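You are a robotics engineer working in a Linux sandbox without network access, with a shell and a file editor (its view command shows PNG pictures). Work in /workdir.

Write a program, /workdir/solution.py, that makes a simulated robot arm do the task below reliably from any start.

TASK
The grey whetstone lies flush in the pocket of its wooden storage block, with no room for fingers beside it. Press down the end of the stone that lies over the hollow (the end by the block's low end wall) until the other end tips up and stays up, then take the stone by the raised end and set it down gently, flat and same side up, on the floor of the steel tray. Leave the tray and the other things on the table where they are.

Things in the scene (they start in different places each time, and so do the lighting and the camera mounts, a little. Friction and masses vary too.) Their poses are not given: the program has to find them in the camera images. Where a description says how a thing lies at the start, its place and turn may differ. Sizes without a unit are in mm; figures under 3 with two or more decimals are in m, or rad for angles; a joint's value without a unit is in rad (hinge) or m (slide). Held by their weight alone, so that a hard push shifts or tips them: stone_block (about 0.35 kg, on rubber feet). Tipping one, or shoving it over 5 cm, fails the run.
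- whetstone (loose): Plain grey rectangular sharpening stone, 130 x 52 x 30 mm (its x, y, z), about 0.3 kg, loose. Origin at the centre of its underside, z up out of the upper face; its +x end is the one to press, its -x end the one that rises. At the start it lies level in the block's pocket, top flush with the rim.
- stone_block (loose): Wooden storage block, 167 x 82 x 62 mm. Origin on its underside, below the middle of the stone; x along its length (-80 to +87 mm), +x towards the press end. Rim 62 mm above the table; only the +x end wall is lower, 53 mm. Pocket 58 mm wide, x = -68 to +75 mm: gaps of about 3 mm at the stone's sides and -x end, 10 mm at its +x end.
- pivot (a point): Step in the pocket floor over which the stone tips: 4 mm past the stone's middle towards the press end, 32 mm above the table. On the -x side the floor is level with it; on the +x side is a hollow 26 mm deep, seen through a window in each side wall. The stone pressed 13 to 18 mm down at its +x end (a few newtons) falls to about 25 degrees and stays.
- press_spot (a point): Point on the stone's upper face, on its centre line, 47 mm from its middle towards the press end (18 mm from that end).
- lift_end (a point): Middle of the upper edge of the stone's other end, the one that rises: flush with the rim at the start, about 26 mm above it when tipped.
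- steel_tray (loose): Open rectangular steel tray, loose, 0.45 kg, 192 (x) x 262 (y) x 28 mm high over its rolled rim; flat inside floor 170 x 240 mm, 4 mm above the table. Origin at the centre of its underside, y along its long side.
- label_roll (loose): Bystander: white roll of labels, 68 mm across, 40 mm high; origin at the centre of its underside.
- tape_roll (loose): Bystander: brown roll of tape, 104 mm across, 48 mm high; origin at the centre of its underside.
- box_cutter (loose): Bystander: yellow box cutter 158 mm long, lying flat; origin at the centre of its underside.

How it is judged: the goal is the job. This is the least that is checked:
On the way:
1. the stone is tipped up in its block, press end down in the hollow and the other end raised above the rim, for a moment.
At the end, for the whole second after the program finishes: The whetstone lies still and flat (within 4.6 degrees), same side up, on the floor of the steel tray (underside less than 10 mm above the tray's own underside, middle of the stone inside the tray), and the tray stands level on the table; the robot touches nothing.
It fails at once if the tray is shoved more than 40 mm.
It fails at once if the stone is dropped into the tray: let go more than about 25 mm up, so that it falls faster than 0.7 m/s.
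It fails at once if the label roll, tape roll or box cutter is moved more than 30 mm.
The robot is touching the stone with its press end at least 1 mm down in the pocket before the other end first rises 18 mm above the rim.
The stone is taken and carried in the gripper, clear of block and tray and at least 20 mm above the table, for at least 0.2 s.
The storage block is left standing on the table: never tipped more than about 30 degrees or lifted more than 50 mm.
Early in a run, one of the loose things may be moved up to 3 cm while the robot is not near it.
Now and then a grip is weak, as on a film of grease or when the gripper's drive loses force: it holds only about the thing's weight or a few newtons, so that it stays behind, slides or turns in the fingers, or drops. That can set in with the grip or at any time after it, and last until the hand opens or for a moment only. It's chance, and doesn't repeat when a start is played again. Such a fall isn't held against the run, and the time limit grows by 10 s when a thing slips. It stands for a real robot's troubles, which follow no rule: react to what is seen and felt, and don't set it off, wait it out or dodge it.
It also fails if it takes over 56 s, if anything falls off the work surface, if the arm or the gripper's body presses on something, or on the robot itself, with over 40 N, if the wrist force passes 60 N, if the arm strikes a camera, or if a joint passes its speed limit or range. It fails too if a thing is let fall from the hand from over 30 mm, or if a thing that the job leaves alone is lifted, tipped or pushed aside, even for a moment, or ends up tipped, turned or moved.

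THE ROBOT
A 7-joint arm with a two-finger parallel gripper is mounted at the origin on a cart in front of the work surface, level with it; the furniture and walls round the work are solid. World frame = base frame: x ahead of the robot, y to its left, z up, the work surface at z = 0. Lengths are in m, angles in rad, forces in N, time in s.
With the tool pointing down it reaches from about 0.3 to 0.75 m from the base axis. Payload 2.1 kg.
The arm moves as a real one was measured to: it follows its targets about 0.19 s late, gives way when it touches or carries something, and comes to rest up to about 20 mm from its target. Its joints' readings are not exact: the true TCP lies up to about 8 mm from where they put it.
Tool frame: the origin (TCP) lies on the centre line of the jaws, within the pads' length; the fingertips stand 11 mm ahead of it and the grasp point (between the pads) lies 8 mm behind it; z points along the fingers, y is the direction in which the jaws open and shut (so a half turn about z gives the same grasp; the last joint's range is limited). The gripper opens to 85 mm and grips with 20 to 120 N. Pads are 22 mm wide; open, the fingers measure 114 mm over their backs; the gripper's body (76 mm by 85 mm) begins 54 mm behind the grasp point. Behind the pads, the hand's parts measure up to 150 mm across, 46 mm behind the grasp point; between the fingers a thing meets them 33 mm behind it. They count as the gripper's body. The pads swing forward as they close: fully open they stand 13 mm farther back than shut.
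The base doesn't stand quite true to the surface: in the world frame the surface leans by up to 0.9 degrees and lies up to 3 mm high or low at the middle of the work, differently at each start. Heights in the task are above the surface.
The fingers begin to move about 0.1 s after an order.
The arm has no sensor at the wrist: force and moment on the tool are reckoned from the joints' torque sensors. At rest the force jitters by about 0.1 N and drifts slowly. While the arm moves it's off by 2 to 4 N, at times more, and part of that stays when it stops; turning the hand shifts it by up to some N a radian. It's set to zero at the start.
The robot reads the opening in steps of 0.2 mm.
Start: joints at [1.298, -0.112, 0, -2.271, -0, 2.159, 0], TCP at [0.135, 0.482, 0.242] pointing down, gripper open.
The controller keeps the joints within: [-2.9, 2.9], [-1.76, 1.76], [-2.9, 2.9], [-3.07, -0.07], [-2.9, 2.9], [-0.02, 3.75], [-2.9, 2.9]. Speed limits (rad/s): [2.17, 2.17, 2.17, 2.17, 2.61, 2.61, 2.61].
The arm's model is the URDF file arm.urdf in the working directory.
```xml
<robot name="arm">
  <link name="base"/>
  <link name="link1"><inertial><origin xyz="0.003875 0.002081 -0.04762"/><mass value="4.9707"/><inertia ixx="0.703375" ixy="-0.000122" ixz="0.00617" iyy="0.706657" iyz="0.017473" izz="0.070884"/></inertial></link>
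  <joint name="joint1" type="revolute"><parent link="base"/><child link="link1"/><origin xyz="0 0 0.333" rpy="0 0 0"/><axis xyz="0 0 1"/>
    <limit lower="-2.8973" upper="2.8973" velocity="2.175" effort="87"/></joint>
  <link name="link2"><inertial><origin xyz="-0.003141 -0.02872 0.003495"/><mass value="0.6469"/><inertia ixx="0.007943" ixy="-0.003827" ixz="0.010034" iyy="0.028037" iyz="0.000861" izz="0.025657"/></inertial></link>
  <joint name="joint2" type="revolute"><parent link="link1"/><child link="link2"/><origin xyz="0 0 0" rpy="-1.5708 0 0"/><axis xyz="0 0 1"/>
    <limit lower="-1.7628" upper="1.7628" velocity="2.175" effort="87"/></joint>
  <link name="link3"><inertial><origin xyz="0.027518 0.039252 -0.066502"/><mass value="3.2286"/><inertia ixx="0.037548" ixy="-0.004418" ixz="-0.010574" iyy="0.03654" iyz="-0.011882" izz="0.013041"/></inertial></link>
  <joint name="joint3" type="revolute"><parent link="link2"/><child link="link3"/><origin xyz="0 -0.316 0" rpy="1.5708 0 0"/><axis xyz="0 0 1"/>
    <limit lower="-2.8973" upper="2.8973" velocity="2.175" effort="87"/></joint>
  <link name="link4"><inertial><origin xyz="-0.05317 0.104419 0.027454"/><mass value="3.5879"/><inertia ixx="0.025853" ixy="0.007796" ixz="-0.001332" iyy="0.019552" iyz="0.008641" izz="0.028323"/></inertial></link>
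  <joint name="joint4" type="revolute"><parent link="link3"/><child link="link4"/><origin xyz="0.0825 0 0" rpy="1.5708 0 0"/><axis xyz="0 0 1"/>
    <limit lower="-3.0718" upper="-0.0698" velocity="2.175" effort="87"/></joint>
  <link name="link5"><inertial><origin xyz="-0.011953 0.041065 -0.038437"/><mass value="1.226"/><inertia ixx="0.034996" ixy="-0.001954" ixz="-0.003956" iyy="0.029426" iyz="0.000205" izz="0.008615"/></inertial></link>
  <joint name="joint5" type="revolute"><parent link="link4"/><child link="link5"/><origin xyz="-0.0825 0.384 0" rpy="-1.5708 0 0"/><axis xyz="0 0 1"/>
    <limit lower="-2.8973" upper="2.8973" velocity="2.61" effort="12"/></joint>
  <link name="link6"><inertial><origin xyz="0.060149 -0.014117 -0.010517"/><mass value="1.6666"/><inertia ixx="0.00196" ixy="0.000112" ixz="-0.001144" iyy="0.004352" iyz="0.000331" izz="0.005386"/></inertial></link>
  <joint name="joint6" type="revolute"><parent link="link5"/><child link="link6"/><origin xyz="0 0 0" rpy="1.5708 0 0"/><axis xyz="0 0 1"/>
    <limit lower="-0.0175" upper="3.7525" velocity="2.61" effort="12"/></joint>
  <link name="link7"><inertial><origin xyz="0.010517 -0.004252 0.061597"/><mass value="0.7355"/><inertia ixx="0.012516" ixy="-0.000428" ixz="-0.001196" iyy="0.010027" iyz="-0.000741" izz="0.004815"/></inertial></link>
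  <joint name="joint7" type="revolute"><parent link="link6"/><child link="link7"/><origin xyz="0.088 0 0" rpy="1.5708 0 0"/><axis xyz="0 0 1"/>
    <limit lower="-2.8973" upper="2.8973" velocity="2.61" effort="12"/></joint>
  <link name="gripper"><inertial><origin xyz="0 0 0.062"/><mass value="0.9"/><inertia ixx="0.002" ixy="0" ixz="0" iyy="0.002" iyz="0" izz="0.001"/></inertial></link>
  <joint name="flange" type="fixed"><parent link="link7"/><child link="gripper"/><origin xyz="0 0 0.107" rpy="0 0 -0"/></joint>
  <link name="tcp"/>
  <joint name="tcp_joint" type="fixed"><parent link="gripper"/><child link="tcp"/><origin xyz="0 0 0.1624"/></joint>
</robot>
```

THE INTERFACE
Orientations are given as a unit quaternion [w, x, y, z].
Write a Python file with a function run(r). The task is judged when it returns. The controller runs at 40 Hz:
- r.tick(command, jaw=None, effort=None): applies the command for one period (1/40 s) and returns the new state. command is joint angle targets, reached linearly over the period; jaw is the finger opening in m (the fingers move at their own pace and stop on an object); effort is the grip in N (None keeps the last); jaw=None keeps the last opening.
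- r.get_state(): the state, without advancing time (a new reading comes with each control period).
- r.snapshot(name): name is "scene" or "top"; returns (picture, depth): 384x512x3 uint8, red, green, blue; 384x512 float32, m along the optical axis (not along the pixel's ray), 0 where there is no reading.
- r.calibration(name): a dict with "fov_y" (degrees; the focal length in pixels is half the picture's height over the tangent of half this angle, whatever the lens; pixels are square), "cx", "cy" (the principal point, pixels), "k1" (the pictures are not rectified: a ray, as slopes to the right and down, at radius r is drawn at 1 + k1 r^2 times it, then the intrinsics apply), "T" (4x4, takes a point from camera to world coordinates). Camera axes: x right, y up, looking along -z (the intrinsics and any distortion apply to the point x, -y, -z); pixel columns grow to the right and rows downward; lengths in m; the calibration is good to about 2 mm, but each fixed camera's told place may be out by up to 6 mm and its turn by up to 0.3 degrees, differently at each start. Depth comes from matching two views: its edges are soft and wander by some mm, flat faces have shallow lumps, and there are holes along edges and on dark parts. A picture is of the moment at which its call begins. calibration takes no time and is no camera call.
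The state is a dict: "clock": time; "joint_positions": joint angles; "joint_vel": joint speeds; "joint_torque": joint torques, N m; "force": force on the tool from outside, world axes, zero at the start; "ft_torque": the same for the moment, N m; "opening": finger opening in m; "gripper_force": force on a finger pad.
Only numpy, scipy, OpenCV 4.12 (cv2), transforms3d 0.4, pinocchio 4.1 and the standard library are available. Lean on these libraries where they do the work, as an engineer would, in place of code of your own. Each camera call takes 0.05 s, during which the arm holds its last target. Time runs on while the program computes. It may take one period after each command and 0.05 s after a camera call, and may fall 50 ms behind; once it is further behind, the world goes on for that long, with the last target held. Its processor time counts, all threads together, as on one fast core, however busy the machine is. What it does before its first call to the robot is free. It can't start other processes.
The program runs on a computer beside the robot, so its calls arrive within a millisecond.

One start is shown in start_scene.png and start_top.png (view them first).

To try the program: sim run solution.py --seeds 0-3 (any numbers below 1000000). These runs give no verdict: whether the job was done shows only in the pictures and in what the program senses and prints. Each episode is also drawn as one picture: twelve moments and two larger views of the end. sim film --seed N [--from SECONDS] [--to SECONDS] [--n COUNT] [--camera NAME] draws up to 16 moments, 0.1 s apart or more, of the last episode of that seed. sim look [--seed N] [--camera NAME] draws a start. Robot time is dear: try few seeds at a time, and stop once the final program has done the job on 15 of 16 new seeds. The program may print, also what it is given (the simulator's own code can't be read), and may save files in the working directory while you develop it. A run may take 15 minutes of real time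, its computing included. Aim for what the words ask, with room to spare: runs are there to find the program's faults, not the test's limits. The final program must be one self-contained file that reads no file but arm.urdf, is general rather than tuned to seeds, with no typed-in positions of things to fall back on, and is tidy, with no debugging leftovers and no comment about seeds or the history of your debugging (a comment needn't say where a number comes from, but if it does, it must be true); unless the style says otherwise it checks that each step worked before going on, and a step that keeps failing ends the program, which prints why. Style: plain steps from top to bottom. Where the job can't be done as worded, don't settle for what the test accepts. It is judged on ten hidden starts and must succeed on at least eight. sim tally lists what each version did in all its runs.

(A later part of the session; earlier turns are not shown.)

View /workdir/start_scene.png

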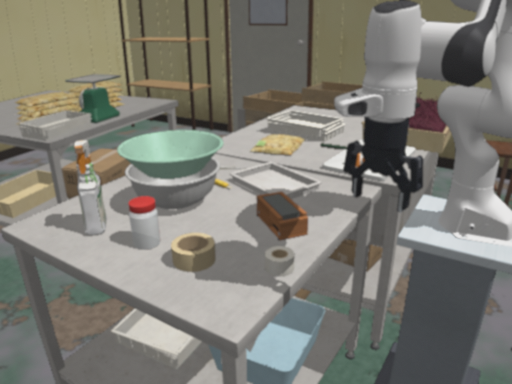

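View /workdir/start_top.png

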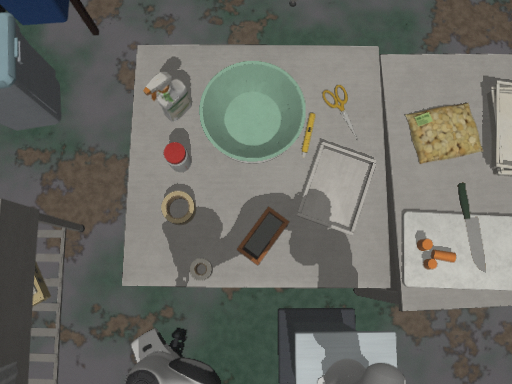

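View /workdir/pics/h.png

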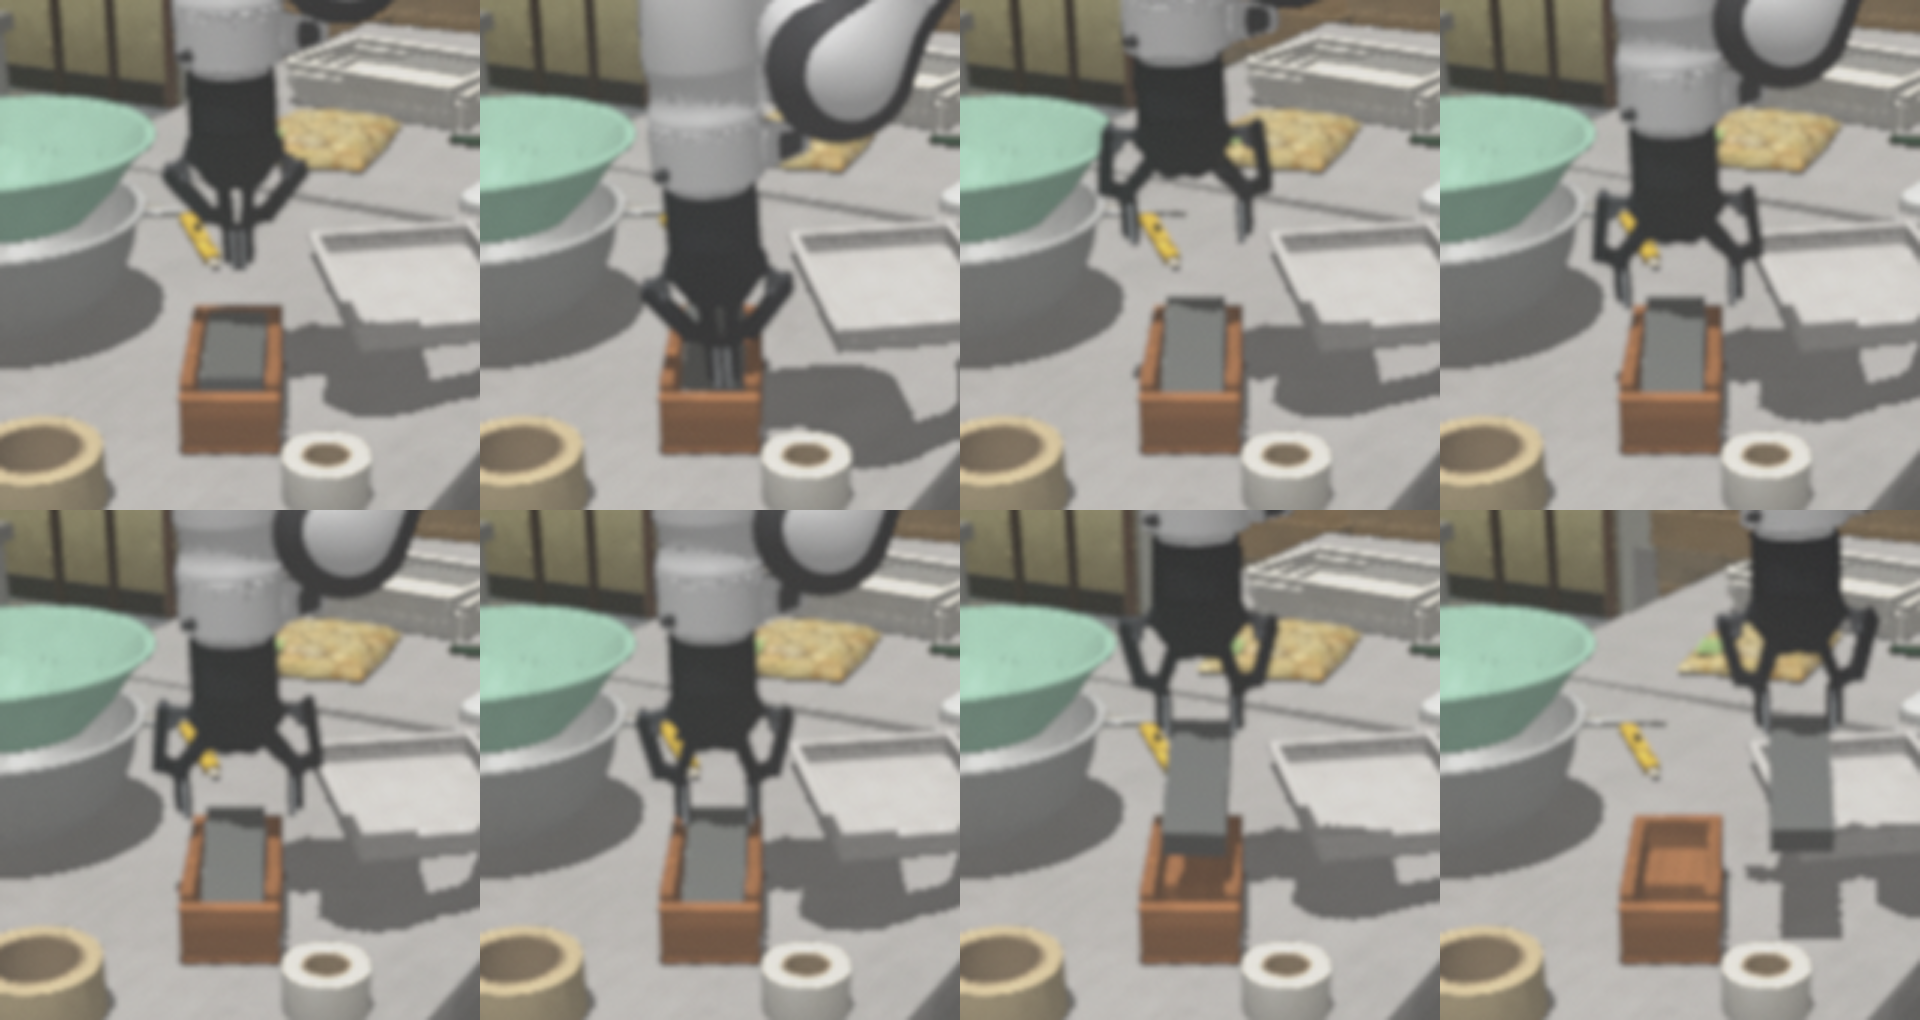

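```bash
cd /workdir; cat > a2.py <<'E'
import pickle,numpy as np
np.set_printoptions(precision=4,suppress=True,linewidth=200)
log,B,shots,_,_=pickle.load(open("data/e1.pkl","rb"))
t=np.array([l[3]["clock"] for l in log]); c=np.array([l[1]+l[2] for l in log]); q=np.array([l[3]["joint_positions"] for l in log]); v=np.array([l[3]["joint_vel"] for l in log])
a=np.gradient(v,axis=0)*40
free=((t<7.3)|((t>9.3)&(t<13))|((t>14.5)&(t<20)))
for j in range(7):
  for d in range(0,5):
    m=free&(abs(v[:,j])>.015)
    if m.sum()<10: continue
    A=np.c_[v[:,j],np.sign(v[:,j]),a[:,j],np.ones(len(t))][m]; y=(np.roll(c[:,j],d)-q[:,j])[m]
    co=np.linalg.lstsq(A,y,rcond=None)[0]; print(j,d,m.sum(),co,np.std(A@co-y).round(4))
print(q[0],q[150], np.std(np.diff(q[780:810],axis=0),axis=0), np.std(v[780:810],axis=0))
print([round(l[3]["gripper_force"],2) for l in log if l[0]=="press"])
print([round(l[3]["gripper_force"],2) for l in log if l[0]=="close"])
print([round(l[3]["gripper_force"],2) for l in log if l[0]=="touch"])
E
python3 a2.py
```

```text
0 0 191 [ 0.1636  0.014   0.0166 -0.0103] 0.0061
0 1 191 [ 0.1406  0.0141  0.0128 -0.01  ] 0.006
0 2 191 [ 0.1172  0.0142  0.0095 -0.0098] 0.0061
0 3 191 [ 0.0934  0.0141  0.0065 -0.0096] 0.0061
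0 4 191 [ 0.0693  0.0141  0.004  -0.0094] 0.0063
1 0 234 [ 0.2248  0.0056  0.0206 -0.0065] 0.0071
1 1 234 [ 0.2049  0.0058  0.0167 -0.0071] 0.0064
1 2 234 [ 0.1839  0.006   0.013  -0.0076] 0.0061
1 3 234 [ 0.1619  0.0062  0.0095 -0.0081] 0.0059
1 4 234 [ 0.139   0.0065  0.0063 -0.0085] 0.0058
2 0 140 [0.3085 0.0037 0.0127 0.0149] 0.01
2 1 140 [0.2986 0.0036 0.0115 0.0148] 0.0097
2 2 140 [0.2874 0.0036 0.0104 0.0146] 0.0094
2 3 140 [0.275  0.0035 0.0092 0.0145] 0.0091
2 4 140 [0.2617 0.0035 0.0082 0.0143] 0.0088
3 0 183 [0.2124 0.0163 0.0217 0.0032] 0.0102
3 1 183 [0.1938 0.0161 0.0172 0.0027] 0.01
3 2 183 [0.1741 0.0158 0.0131 0.0023] 0.0098
3 3 183 [0.1534 0.0155 0.0093 0.0019] 0.0097
3 4 183 [0.1319 0.0151 0.0059 0.0016] 0.0097
5 0 210 [ 0.1556  0.0239  0.0169 -0.0134] 0.0061
5 1 210 [ 0.1407  0.0236  0.0142 -0.0135] 0.0059
5 2 210 [ 0.1243  0.0232  0.0116 -0.0135] 0.0057
5 3 210 [ 0.1065  0.0228  0.0091 -0.0135] 0.0055
5 4 210 [ 0.0872  0.0224  0.0067 -0.0135] 0.0054
6 0 185 [0.202  0.0199 0.0115 0.0006] 0.0039
6 1 185 [0.1779 0.0202 0.0071 0.0003] 0.0036
6 2 185 [0.1532 0.0204 0.0032 0.    ] 0.0036
6 3 185 [ 0.1282  0.0206 -0.0001 -0.    ] 0.0037
6 4 185 [ 0.1028  0.0207 -0.003  -0.    ] 0.0037
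[ 1.298  -0.1071 -0.     -2.2704  0.      2.1594 -0.0001] [ 0.5352  0.3316  0.0005 -1.984   0.      2.3241  1.6083] [0.     0.0001 0.     0.     0.     0.0001 0.    ] [0.0018 0.0033 0.001  0.0011 0.001  0.0034 0.0007]
[0.0, 0.0, 0.0, 0.0, 0.0, 0.0, 0.0, 0.0, 0.0, 0.0, 0.0, 0.0, 0.0, 0.0, 0.0, 0.0, 0.0, 0.0, 0.0, 0.0, 0.0, 0.0, 0.0, 0.0, 0.0, 0.0, 0.0, 0.0, 0.0, 0.0, 0.0, 0.0, 0.0, 0.0, 0.0, 0.0, 0.0, 0.0, 0.0, 0.0, 0.0, 0.0, 0.0, 0.18, 0.2, 0.23, 0.18, 0.25, 0.22, 0.25, 0.26, 0.24, 0.25, 0.24, 0.22, 0.21, 0.19, 0.17, 0.14, 0.11, 0.08, 0.04, 0.01, 0.0, 0.0, 0.0, 0.0, 0.0, 0.0, 0.0, 0.0, 0.0, 0.55, 2.98, 2.48, 1.9, 1.97, 1.82, 1.93, 1.88]
[0.0, 0.0, 0.0, 0.0, 0.0, 0.0, 0.0, 0.0, 0.0, 0.0, 0.0, 0.0, 0.0, 0.0, 0.0, 0.0, 0.0, 0.0, 0.0, 0.0, 0.0, 0.0, 0.0, 0.0, 0.0, 0.0, 0.0, 0.0, 0.0, 0.0, 0.0, 0.0, 0.0, 0.0, 0.0, 0.0, 0.0, 0.0, 0.0, 0.0, 0.0, 0.0, 0.0, 0.0, 0.0, 0.0, 0.0, 0.0, 0.0, 0.0, 0.0, 0.0, 0.2, 0.22, 0.26, 0.28, 0.3, 0.33, 0.36, 0.38, 0.4, 0.42, 0.44, 0.46, 0.48, 0.5, 0.52, 0.53, 1.75, 6.48, 12.99, 20.56, 20.72, 20.73, 20.73, 20.73, 20.73, 20.73, 20.73, 20.73]
[0.0, 0.0, 0.0, 0.0, 0.0, 0.0, 0.0, 0.0, 0.0, 0.0, 0.0, 0.0, 0.0, 0.0, 0.0, 0.0, 0.0, 0.0, 0.0, 0.0, 0.0, 0.0, 0.0, 0.0, 0.0, 0.0, 0.0, 0.0, 0.0, 0.0, 0.0, 0.0, 0.0, 0.0, 0.0, 0.0, 0.0, 0.0, 0.0, 0.0, 0.0, 0.0, 0.0, 0.0, 0.0, 0.0, 0.0, 0.0, 0.0, 0.0, 0.0, 0.0, 2.75, 3.6, 1.52, 2.32, 1.59, 2.19, 1.65, 2.09, 1.81, 2.05, 2.16, 2.27, 2.45, 2.61, 2.74, 2.88, 3.04, 3.19, 3.33, 3.48, 3.63, 3.78, 3.93, 4.08, 4.23, 4.37, 4.52, 4.67]
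```

```bash
cd /workdir; cat > solution.py <<'E'
"""Tip the whetstone up in its block, take it by the raised end and lay it in the tray."""
import cv2
import numpy as np
import pinocchio as pin
from scipy.optimize import least_squares
from scipy.spatial.transform import Rotation

# Things
STONE = np.array([0.130, 0.052, 0.030])
RIM = 0.062
PIVOT = np.array([0.004, 0.0, 0.032])
TIPPED = np.radians(25)
PRESS_X = 0.047
BLOCK_CORNERS = np.array([(x, y, z) for y in (-0.041, 0.041) for x, z in (
    (-0.080, 0.003), (-0.080, RIM), (0.075, RIM), (0.087, 0.053), (0.087, 0.003))])
TRAY_FLOOR_HALF = np.array([0.085, 0.120])
TRAY_RIM_HALF = np.array([0.0905, 0.1255])
TRAY_FLOOR, TRAY_RIM = 0.004, 0.028

# Robot
DT = 1 / 40
TIP = 0.011
PAD_HALF = 0.011
OPEN = 0.085
SWING = 0.003
GRIP = 100
LAG = 0.17
FRICTION = np.array([0.012, 0.007, 0.015, 0.015, 0.015, 0.020, 0.018])


class Failure(Exception):
    """A step that cannot be completed."""


# ---------------------------------------------------------------- geometry

def pose(x=0.0, y=0.0, z=0.0, yaw=0.0, pitch=0.0):
    """4x4 pose; a positive pitch lowers the +x end."""
    T = np.eye(4)
    T[:3, :3] = Rotation.from_euler("ZY", [yaw, pitch]).as_matrix()
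    T[:3, 3] = x, y, z
    return T


def apply(T, points):
    return np.asarray(points) @ T[:3, :3].T + T[:3, 3]


def local(T, points):
    return (np.asarray(points) - T[:3, 3]) @ T[:3, :3]


def yaw_of(T):
    return np.arctan2(T[1, 0], T[0, 0])


def in_reach(points):
    radius = np.hypot(points[..., 0], points[..., 1])
    return (points[..., 0] > 0.2) & (radius > 0.25) & (radius < 0.85)


# ---------------------------------------------------------------- vision

class Camera:
    """A fixed camera whose points are given as x, y and height above the table."""

    def __init__(self, r, name):
        self.r, self.name = r, name
        cal = r.calibration(name)
        f = 192 / np.tan(np.radians(cal["fov_y"]) / 2)
        self.K = np.array([[f, 0, cal["cx"]], [0, f, cal["cy"]], [0, 0, 1]])
        self.distortion = np.array([cal["k1"], 0, 0, 0])
        self.T = np.array(cal["T"]) @ np.diag([1, -1, -1, 1])
        pixels = np.mgrid[:512, :384].T.reshape(-1, 1, 2).astype(float)
        slopes = cv2.undistortPoints(pixels, self.K, self.distortion).reshape(384, 512, 2)
        self.rays = np.dstack([slopes, np.ones((384, 512))]).astype(np.float32)

    def look(self, count=2):
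        """Take the mean of several pictures; points without depth are NaN."""
        pictures, depths = zip(*[self.r.snapshot(self.name) for _ in range(count)])
        self.picture = np.mean(pictures, axis=0, dtype=np.float32)
        hits = np.count_nonzero(depths, axis=0).astype(np.float32)
        hits[hits == 0] = np.nan
        self.depth = np.sum(depths, axis=0) / hits
        self.points = cv2.transform(self.rays * self.depth[..., None], self.T[:3])

    def correct(self, change):
        self.T = change @ self.T
        self.points = cv2.transform(self.points, change[:3])

    def level(self):
        """Fit the table, make it this camera's z = 0 and its white; return z = plane . (x, y, 1)."""
        points, colours = self.points[::2, ::2], self.picture[::2, ::2]
        near = in_reach(points) & (abs(points[..., 2]) < 0.03) & (points[..., 1] > -0.1)
        points, colours = points[near], colours[near]
        A = np.c_[points[:, :2], np.ones(len(points))]
        flat = np.ones(len(points), bool)
        for tolerance in (0.015, 0.010, 0.007, 0.006, 0.006):
            plane = np.linalg.lstsq(A[flat], points[flat, 2], rcond=None)[0]
            flat = abs(A @ plane - points[:, 2]) < tolerance
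        self.white = np.median(colours[flat], axis=0)
        shear = np.eye(4)
        shear[2, [0, 1, 3]] = -plane
        self.correct(shear)
        return plane

    def project(self, points):
        points = apply(np.linalg.inv(self.T), points)
        return cv2.projectPoints(points, np.zeros(3), np.zeros(3), self.K, self.distortion)[0][:, 0]

    def hsv(self):
        return cv2.split(cv2.cvtColor(self.picture / self.white, cv2.COLOR_RGB2HSV))

    def wood(self):
        hue, saturation, _ = self.hsv()
        return (hue > 8) & (hue < 34) & (saturation > 0.27)


def blobs(mask, operation=cv2.MORPH_CLOSE, size=3):
    mask = cv2.morphologyEx(mask.astype(np.uint8), operation, np.ones((size, size)))
    return cv2.connectedComponents(mask)[1]


def rectangle(xy):
    """Centre, direction of the long side, length and width of the box round some points."""
    centre, (a, b), angle = cv2.minAreaRect(np.ascontiguousarray(xy, np.float32))
    return centre, np.radians(angle) + (np.pi / 2 if b > a else 0), max(a, b), min(a, b)


def fit_block(camera, guess):
    """Block pose near the guess whose outline matches the wood in the picture."""
    labels = blobs(camera.wood())
    p = local(guess, camera.points[labels > 0])
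    near = (abs(p - (0, 0, 0.045)) < (0.11, 0.07, 0.03)).all(axis=1)
    if near.sum() < 100:
        raise Failure(f"the {camera.name} camera does not show the block")
    v, u = np.nonzero(labels == np.bincount(labels[labels > 0][near]).argmax())
    angles = np.linspace(0, 2 * np.pi, 48, endpoint=False)
    directions = np.array([np.cos(angles), np.sin(angles)])
    outline = (np.c_[u, v] @ directions).max(axis=0)

    def misfit(x):
        corners = camera.project(apply(pose(x[0], x[1], yaw=x[2]), BLOCK_CORNERS))
        return (corners @ directions).max(axis=0) + x[3] - outline

    fit = least_squares(misfit, [*guess[:2, 3], yaw_of(guess), -1], loss="soft_l1", f_scale=0.5,
                        x_scale=[0.003, 0.003, 0.05, 1], max_nfev=25)
    print("  block", camera.name, fit.x.round(4), np.abs(fit.fun).mean().round(2))
    return pose(fit.x[0], fit.x[1], yaw=fit.x[2])


def find_block(top):
    """The wooden thing of the block's height; its lower end is +x."""
    high = in_reach(top.points) & (abs(top.points[..., 2] - RIM) < 0.02)
    labels = blobs(high)
    votes = np.bincount(labels[high & top.wood()], minlength=1)
    if votes.max() < 100:
        raise Failure("no block in sight")
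    centre, yaw, _, _ = rectangle(top.points[high & (labels == votes.argmax())][:, :2])
    block = fit_block(top, pose(*centre, yaw=yaw))
    p = local(block, top.points[in_reach(top.points)])
    ends = [p[(abs(p[:, 0] - x) < 0.010) & (abs(p[:, 1]) < 0.025), 2].mean() for x in (0.075, -0.068)]
    return block if ends[0] < ends[1] else fit_block(top, block @ pose(x=0.007, yaw=np.pi))


def rim_distance(points):
    """Distance outwards from the middle of the rim, of points in the tray's frame."""
    return (abs(points[..., :2]) - TRAY_RIM_HALF).max(axis=-1)


def fit_tray(top, guess):
    """Tray pose near the guess that fits the points at the height of its rim."""
    points = top.points[abs(top.points[..., 2] - 0.024) < 0.011]
    tray = guess
    for band in (0.04, 0.015):
        rim = points[abs(rim_distance(local(tray, points))) < band]
        if len(rim) < 150:
            raise Failure("the tray's rim is not in sight")
        x = least_squares(lambda x: rim_distance(local(pose(x[0], x[1], yaw=x[2]), rim)),
                          [*tray[:2, 3], yaw_of(tray)], loss="cauchy", f_scale=0.005, max_nfev=25).x
        tray = pose(x[0], x[1], yaw=x[2])
    print("  tray", x.round(4), len(rim))
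    return tray


def find_tray(top):
    """Search a height map for a raised rim of the tray's size round a low floor."""
    cell = 0.008
    p = top.points[in_reach(top.points) & (top.points[..., 2] > -0.02)]
    bins = [np.arange(p[:, i].min(), p[:, i].max(), cell) for i in (0, 1)]
    count = np.histogram2d(p[:, 0], p[:, 1], bins)[0]
    raised = np.histogram2d(p[:, 0], p[:, 1], bins, weights=np.clip(p[:, 2] / 0.015, 0, 1))[0]
    raised = np.float32(raised / np.maximum(count, 1))
    grid = np.stack(np.mgrid[-21:22, -21:22], axis=-1) * cell
    found = []
    for yaw in np.radians(np.arange(0, 180, 5)):
        distance = rim_distance(grid @ pose(yaw=yaw)[:2, :2])
        rim, floor = abs(distance) < 0.006, distance < -0.015
        score = cv2.filter2D(raised, -1, rim / rim.sum() - floor / floor.sum(), borderType=cv2.BORDER_CONSTANT)
        _, best, _, (j, i) = cv2.minMaxLoc(score)
        found.append((best, bins[0][i] + cell / 2, bins[1][j] + cell / 2, yaw))
    best, x, y, yaw = max(found)
    print("  tray score", best)
    if best < 0.3:
        raise Failure("no tray in sight")
    return fit_tray(top, pose(x, y, yaw=yaw))


def stone_match(camera, stone):
    """How well the depth picture bears out a stone pose: 1 if seen there, -1 if seen through."""
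    corners = (np.stack(np.mgrid[:2, :2, :2], axis=-1).reshape(8, 3) - (0.5, 0.5, 0)) * STONE
    u, v, w, h = cv2.boundingRect(np.float32(camera.project(apply(stone, corners))))
    window = np.s_[max(v, 0):v + h, max(u, 0):u + w]
    to_stone = np.linalg.inv(stone) @ camera.T
    rays = camera.rays[window] @ to_stone[:3, :3].T
    faces = (corners[[0, -1], None, None] - to_stone[:3, 3]) / rays
    enter, leave = faces.min(axis=0).max(axis=-1), faces.max(axis=0).min(axis=-1)
    beyond = (camera.depth[window] - enter)[enter < leave]
    return np.mean(abs(beyond) < 0.012) - np.mean(beyond > 0.02)


# ---------------------------------------------------------------- arm

class Arm:
    """Moves the TCP along straight lines, in the cameras' frame."""

    def __init__(self, r):
        self.r = r
        self.model = pin.buildModelFromUrdf("arm.urdf")
        self.data = self.model.createData()
        self.tcp_id = self.model.getFrameId("tcp")
        self.state = r.get_state()
        self.q = np.array(self.state["joint_positions"])
        self.integral = np.zeros(7)
        self.jaw, self.effort = OPEN, 20
        self.to_base = np.eye(4)

    def forward(self, q):
        pin.framesForwardKinematics(self.model, self.data, q)
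        return np.linalg.inv(self.to_base) @ self.data.oMf[self.tcp_id].homogeneous

    def inverse(self, T, q):
        """Joint angles near q for a TCP pose, with the third joint left as it is."""
        q, free = q.copy(), [0, 1, 3, 4, 5, 6]
        for _ in range(3):
            now = self.forward(q)
            error = np.r_[T[:3, 3] - now[:3, 3], pin.log3(T[:3, :3] @ now[:3, :3].T)]
            J = pin.computeFrameJacobian(self.model, self.data, q, self.tcp_id, pin.LOCAL_WORLD_ALIGNED)
            q[free] += np.linalg.solve(J[:, free], error)
        if (np.linalg.norm(error) > 1e-3 or (q < self.model.lowerPositionLimit + 0.1).any()
                or (q > self.model.upperPositionLimit - 0.1).any()):
            raise Failure("a pose is out of reach")
        return q

    def tcp(self):
        return self.forward(np.array(self.state["joint_positions"]))

    def step(self, q, speed=np.zeros(7), acceleration=np.zeros(7), learn=True):
        """One period: feed forward the arm's lag and friction, and feed back its error."""
        error = self.q - self.state["joint_positions"]
        if learn:
            self.integral = np.clip(self.integral + 4 * DT * np.clip(error, -0.015, 0.015), -0.06, 0.06)
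        lead = LAG * speed + 0.012 * acceleration + FRICTION * np.tanh(speed / 0.015)
        self.q = q
        self.state = self.r.tick(q + lead + 0.8 * error + self.integral, self.jaw, self.effort)

    def wait(self, seconds, learn=True):
        for _ in range(round(seconds / DT)):
            self.step(self.q, learn=learn)

    def settle(self):
        for _ in range(32):
            self.step(self.q)
            off = np.linalg.norm(self.tcp()[:3, 3] - self.forward(self.q)[:3, 3])
            if off < 0.001 and abs(self.q - self.state["joint_positions"]).max() < 0.008:
                return

    def move(self, goal, speed=0.25, until=None, steady=False):
        """Go to a pose at a mean speed; stop there and return True as soon as `until()` holds."""
        start = self.forward(self.q)
        shift, turn = goal[:3, 3] - start[:3, 3], pin.log3(goal[:3, :3] @ start[:3, :3].T)
        seconds = max(np.linalg.norm(shift) / speed, np.linalg.norm(turn) / 0.8, 0.5)
        u = np.linspace(0, 1, round(seconds / DT) + 1)
        path = [self.q]
        for share in (u if steady else u ** 3 * (10 - 15 * u + 6 * u * u))[1:]:
            T = np.eye(4)
            T[:3, :3], T[:3, 3] = pin.exp3(share * turn) @ start[:3, :3], start[:3, 3] + share * shift
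            path.append(self.inverse(T, path[-1]))
        speeds = np.gradient(path, DT, axis=0)
        for point in zip(path[1:], speeds[1:], np.gradient(speeds, DT, axis=0)[1:]):
            self.step(*point)
            if until and until():
                self.q = np.array(self.state["joint_positions"])
                return True
        return False

    def pad_force(self):
        return self.state["gripper_force"]


def hand_down(T):
    """Rotation that points the tool down a frame's z, jaws along its y, last joint nearest mid-range."""
    outward = T[:2, 0] @ T[:2, 3] > 0
    return np.diag([1, -1, -1, 1] if outward else [-1, 1, -1, 1])


# ---------------------------------------------------------------- the job

def tipped_stone(block, angle=TIPPED):
    return block @ pose(*PIVOT, pitch=angle) @ pose(x=-PIVOT[0])


def survey(top, scene, arm):
    planes = []
    for camera in (top, scene):
        camera.look()
        planes.append(camera.level())
    arm.to_base[2, [0, 1, 3]] = np.mean(planes, axis=0)
    by_top = find_block(top)
    by_scene = fit_block(scene, by_top)
    half = (by_scene - by_top)[:3, 3] / 2
    top.correct(pose(*half))
    scene.correct(pose(*-half))
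    return pose(*half) @ by_top, find_tray(top)


def run(r):
    top, scene, arm = Camera(r, "top"), Camera(r, "scene"), Arm(r)
    block, tray = survey(top, scene, arm)
    down = hand_down(block)
    arm.jaw = 0
    arm.move(block @ pose(PRESS_X, 0, RIM + 0.07) @ down, 0.3)
    scene.look()
    again = fit_block(scene, block)
    if np.linalg.norm((again - block)[:3, 3]) > 0.004:
        block = again
    arm.move(block @ pose(PRESS_X, 0, RIM + TIP + 0.016) @ down, 0.1)
    arm.settle()
    deep = block @ pose(PRESS_X, 0, RIM + TIP - 0.035) @ down
    marks = []
    def bottomed():
        if arm.pad_force() > 0.05:
            marks.append(arm.tcp()[:3, 3])
        return arm.pad_force() > 1.5
    arm.move(deep, 0.02, bottomed, steady=True)
    print("press", local(block, marks[0]).round(4), local(block, marks[-1]).round(4), (marks[0] - marks[-1])[2])
    dz = marks[0][2] - RIM - TIP
    arm.to_base = arm.to_base @ pose(z=dz)
    arm.move(block @ pose(PRESS_X, 0, RIM + 0.06) @ down, 0.1)
    arm.jaw = OPEN
    stone = tipped_stone(block)
    grip = pose(-0.051, 0, STONE[2] - 0.013 + TIP - SWING) @ down
    arm.move(stone @ pose(z=0.045) @ grip, 0.15)
    scene.look()
    top.look()
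    print("match", [round(stone_match(scene, tipped_stone(block, a)), 2) for a in np.radians([0, 10, 20, 25, 30])])
    tray = fit_tray(top, tray)
    if arm.move(stone @ grip, 0.05, lambda: arm.pad_force() > 0.1):
        print("bump")
    arm.settle()
    side = arm.state["force"]
    while arm.jaw > 0.04 and arm.pad_force() < 0.05:
        arm.jaw -= 0.001
        arm.wait(DT, False)
    print("first touch", arm.state["opening"])
    arm.wait(0.4, False)
    print("side", (arm.state["force"] - side) @ stone[:3, :3], arm.state["opening"])
    arm.jaw = 0
    arm.wait(0.3, False)
    arm.effort = GRIP
    arm.wait(0.3, False)
    print("grip", arm.state["opening"], arm.pad_force())
    arm.move(block @ pose(-0.012, 0, RIM + 0.018) @ grip, 0.04)
    turn = (yaw_of(tray) + np.pi / 2 - yaw_of(block) + np.pi / 2) % np.pi - np.pi / 2
    place = pose(*tray[:2, 3], TRAY_FLOOR, yaw_of(block) + turn)
    scene.look()
    print("in hand", [round(stone_match(scene, arm.tcp() @ pose(z=0.001, pitch=down[0, 0] * -a) @ np.linalg.inv(grip)), 2) for a in np.radians([-10, 0, 10, 20, 40])])
    arm.move(pose(z=RIM + 0.014) @ place @ grip, 0.16)
    scene.look()
    print("in hand", [round(stone_match(scene, arm.tcp() @ pose(z=0.001, pitch=down[0, 0] * -a) @ np.linalg.inv(grip)), 2) for a in np.radians([-10, 0, 10, 20, 40])])
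    arm.move(pose(z=0.018) @ place @ grip, 0.08)
    arm.wait(0.2)
    fz = arm.state["force"][2]
    hit = arm.move(pose(z=-0.015) @ place @ grip, 0.02, lambda: arm.state["force"][2] - fz > 4.5, steady=True)
    print("placed", hit, local(place, (arm.tcp() @ np.linalg.inv(grip))[:3, 3]).round(4))
    arm.wait(0.15, False)
    arm.jaw, arm.effort = 0.078, 20
    arm.wait(0.5, False)
    arm.move(pose(z=0.1) @ place @ grip, 0.12)
    arm.move(block @ pose(PRESS_X, 0, 0.2) @ down, 0.3)
    top.look(4)
    scene.look()
    print("final", stone_match(scene, place), stone_match(top, place))
E
cat > dev.py <<'E'
import pickle,glob,traceback,numpy as np,os
S={}; exec(compile(open("solution.py").read(),"solution.py","exec"),S)
class W:
    def __init__(s,r): s.r=r; s.log=[]; s.shots=[]
    def tick(s,c,jaw=None,effort=None):
        st=s.r.tick(c,jaw,effort); import sys
        f=sys._getframe(1); a=f.f_locals.get("self"); n=[]
        while f and f.f_code.co_filename=="solution.py": n.append((f.f_code.co_name,f.f_lineno)); f=f.f_back
        s.log.append(dict(st,cmd=np.array(c),jaw=jaw,effort=effort,ref=a.q.copy(),tcp=a.forward(np.array(st["joint_positions"])),want=a.forward(a.q),where=n)); return st
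    def get_state(s): return s.r.get_state()
    def calibration(s,n): return s.r.calibration(n)
    def snapshot(s,n):
        t=s.r.get_state()["clock"]; x=s.r.snapshot(n); s.shots.append((t,n,x)); return x
def run(r):
    w=W(r)
    try: S["run"](w)
    except Exception: print(traceback.format_exc())
    k=len(glob.glob("data/r*.pkl")); print("log",k)
    pickle.dump(dict(log=w.log,shots=w.shots,cal={n:r.calibration(n) for n in("top","scene")}),open(f"data/r{k}.pkl","wb"))
E
sim run dev.py --seeds 1-2
```

```text
seed 1: ran (18.59 s, 0.29 s of it while the program computed)
  peaks (forces smoothed over 0.04 s; joint_speed as a share of its limit): {'wrist_N': 7.71, 'joint_speed': 1.0}
  printed:
      block top [ 0.4609  0.334   0.9797 -1.0522] 0.35
      block top [ 0.4643  0.3391 -2.1564 -1.171 ] 0.33
      block scene [ 0.4693  0.3365 -2.1416 -1.4489] 0.5
      tray score 0.6504271030426025
      tray [0.5468 0.0929 2.3171] 1017
      block scene [ 0.4668  0.3378 -2.1416 -1.4489] 0.5
    press [ 0.0484 -0.0009  0.0765] [0.0485 0.0002 0.0727] 0.0038393526843218118
    match [np.float64(0.47), np.float64(0.55), np.float64(0.22), np.float64(0.13), np.float64(0.06)]
      tray [0.5466 0.0923 2.3108] 964
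    first touch 0.044164
    side [ 0.5654876  -0.43333414  1.11967539] 0.040001
    grip 0.0 0.0
    in hand [np.float64(-0.77), np.float64(-0.79), np.float64(-0.73), np.float64(-0.41), np.float64(0.06)]
    in hand [np.float64(-0.88), np.float64(-0.88), np.float64(-0.87), np.float64(-0.87), np.float64(-0.87)]
    placed True [-0.0004 -0.0004 -0.0144]
    final -0.7450980392156862 -0.9175675675675675
    log 0
seed 2: ran (17.89 s, 0.32 s of it while the program computed)
  peaks (forces smoothed over 0.04 s; joint_speed as a share of its limit): {'wrist_N': 14.14, 'joint_speed': 1.0}
  printed:
      block top [ 0.5304  0.3349  2.2411 -0.7882] 0.2
      block scene [ 0.5225  0.3412  2.2646 -1.0679] 0.3
      tray score 0.6798146963119507
      tray [0.4963 0.058  0.5989] 987
      block scene [ 0.5265  0.338   2.2646 -1.0679] 0.3
    press [0.0471 0.0005 0.0646] [0.0472 0.0005 0.0639] 0.0007274543955968771
    match [np.float64(0.18), np.float64(0.56), np.float64(0.68), np.float64(0.61), np.float64(0.52)]
      tray [0.4966 0.0583 0.6039] 992
    first touch 0.082174
    side [ 0.70860199 -0.56715309 -0.18495961] 0.078011
    grip 0.058282 104.91750915069133
    in hand [np.float64(-0.86), np.float64(-0.54), np.float64(0.27), np.float64(0.27), np.float64(0.03)]
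    in hand [np.float64(-0.71), np.float64(-0.47), np.float64(0.04), np.float64(0.12), np.float64(-0.07)]
    placed True [-0.0019 -0.0008  0.014 ]
    final 0.32926829268292684 0.837037037037037
    log 1
seed 1 drawn, picture: /workdir/pics/film_15_1.png
seed 2 drawn, picture: /workdir/pics/film_15_2.png
2 run
```

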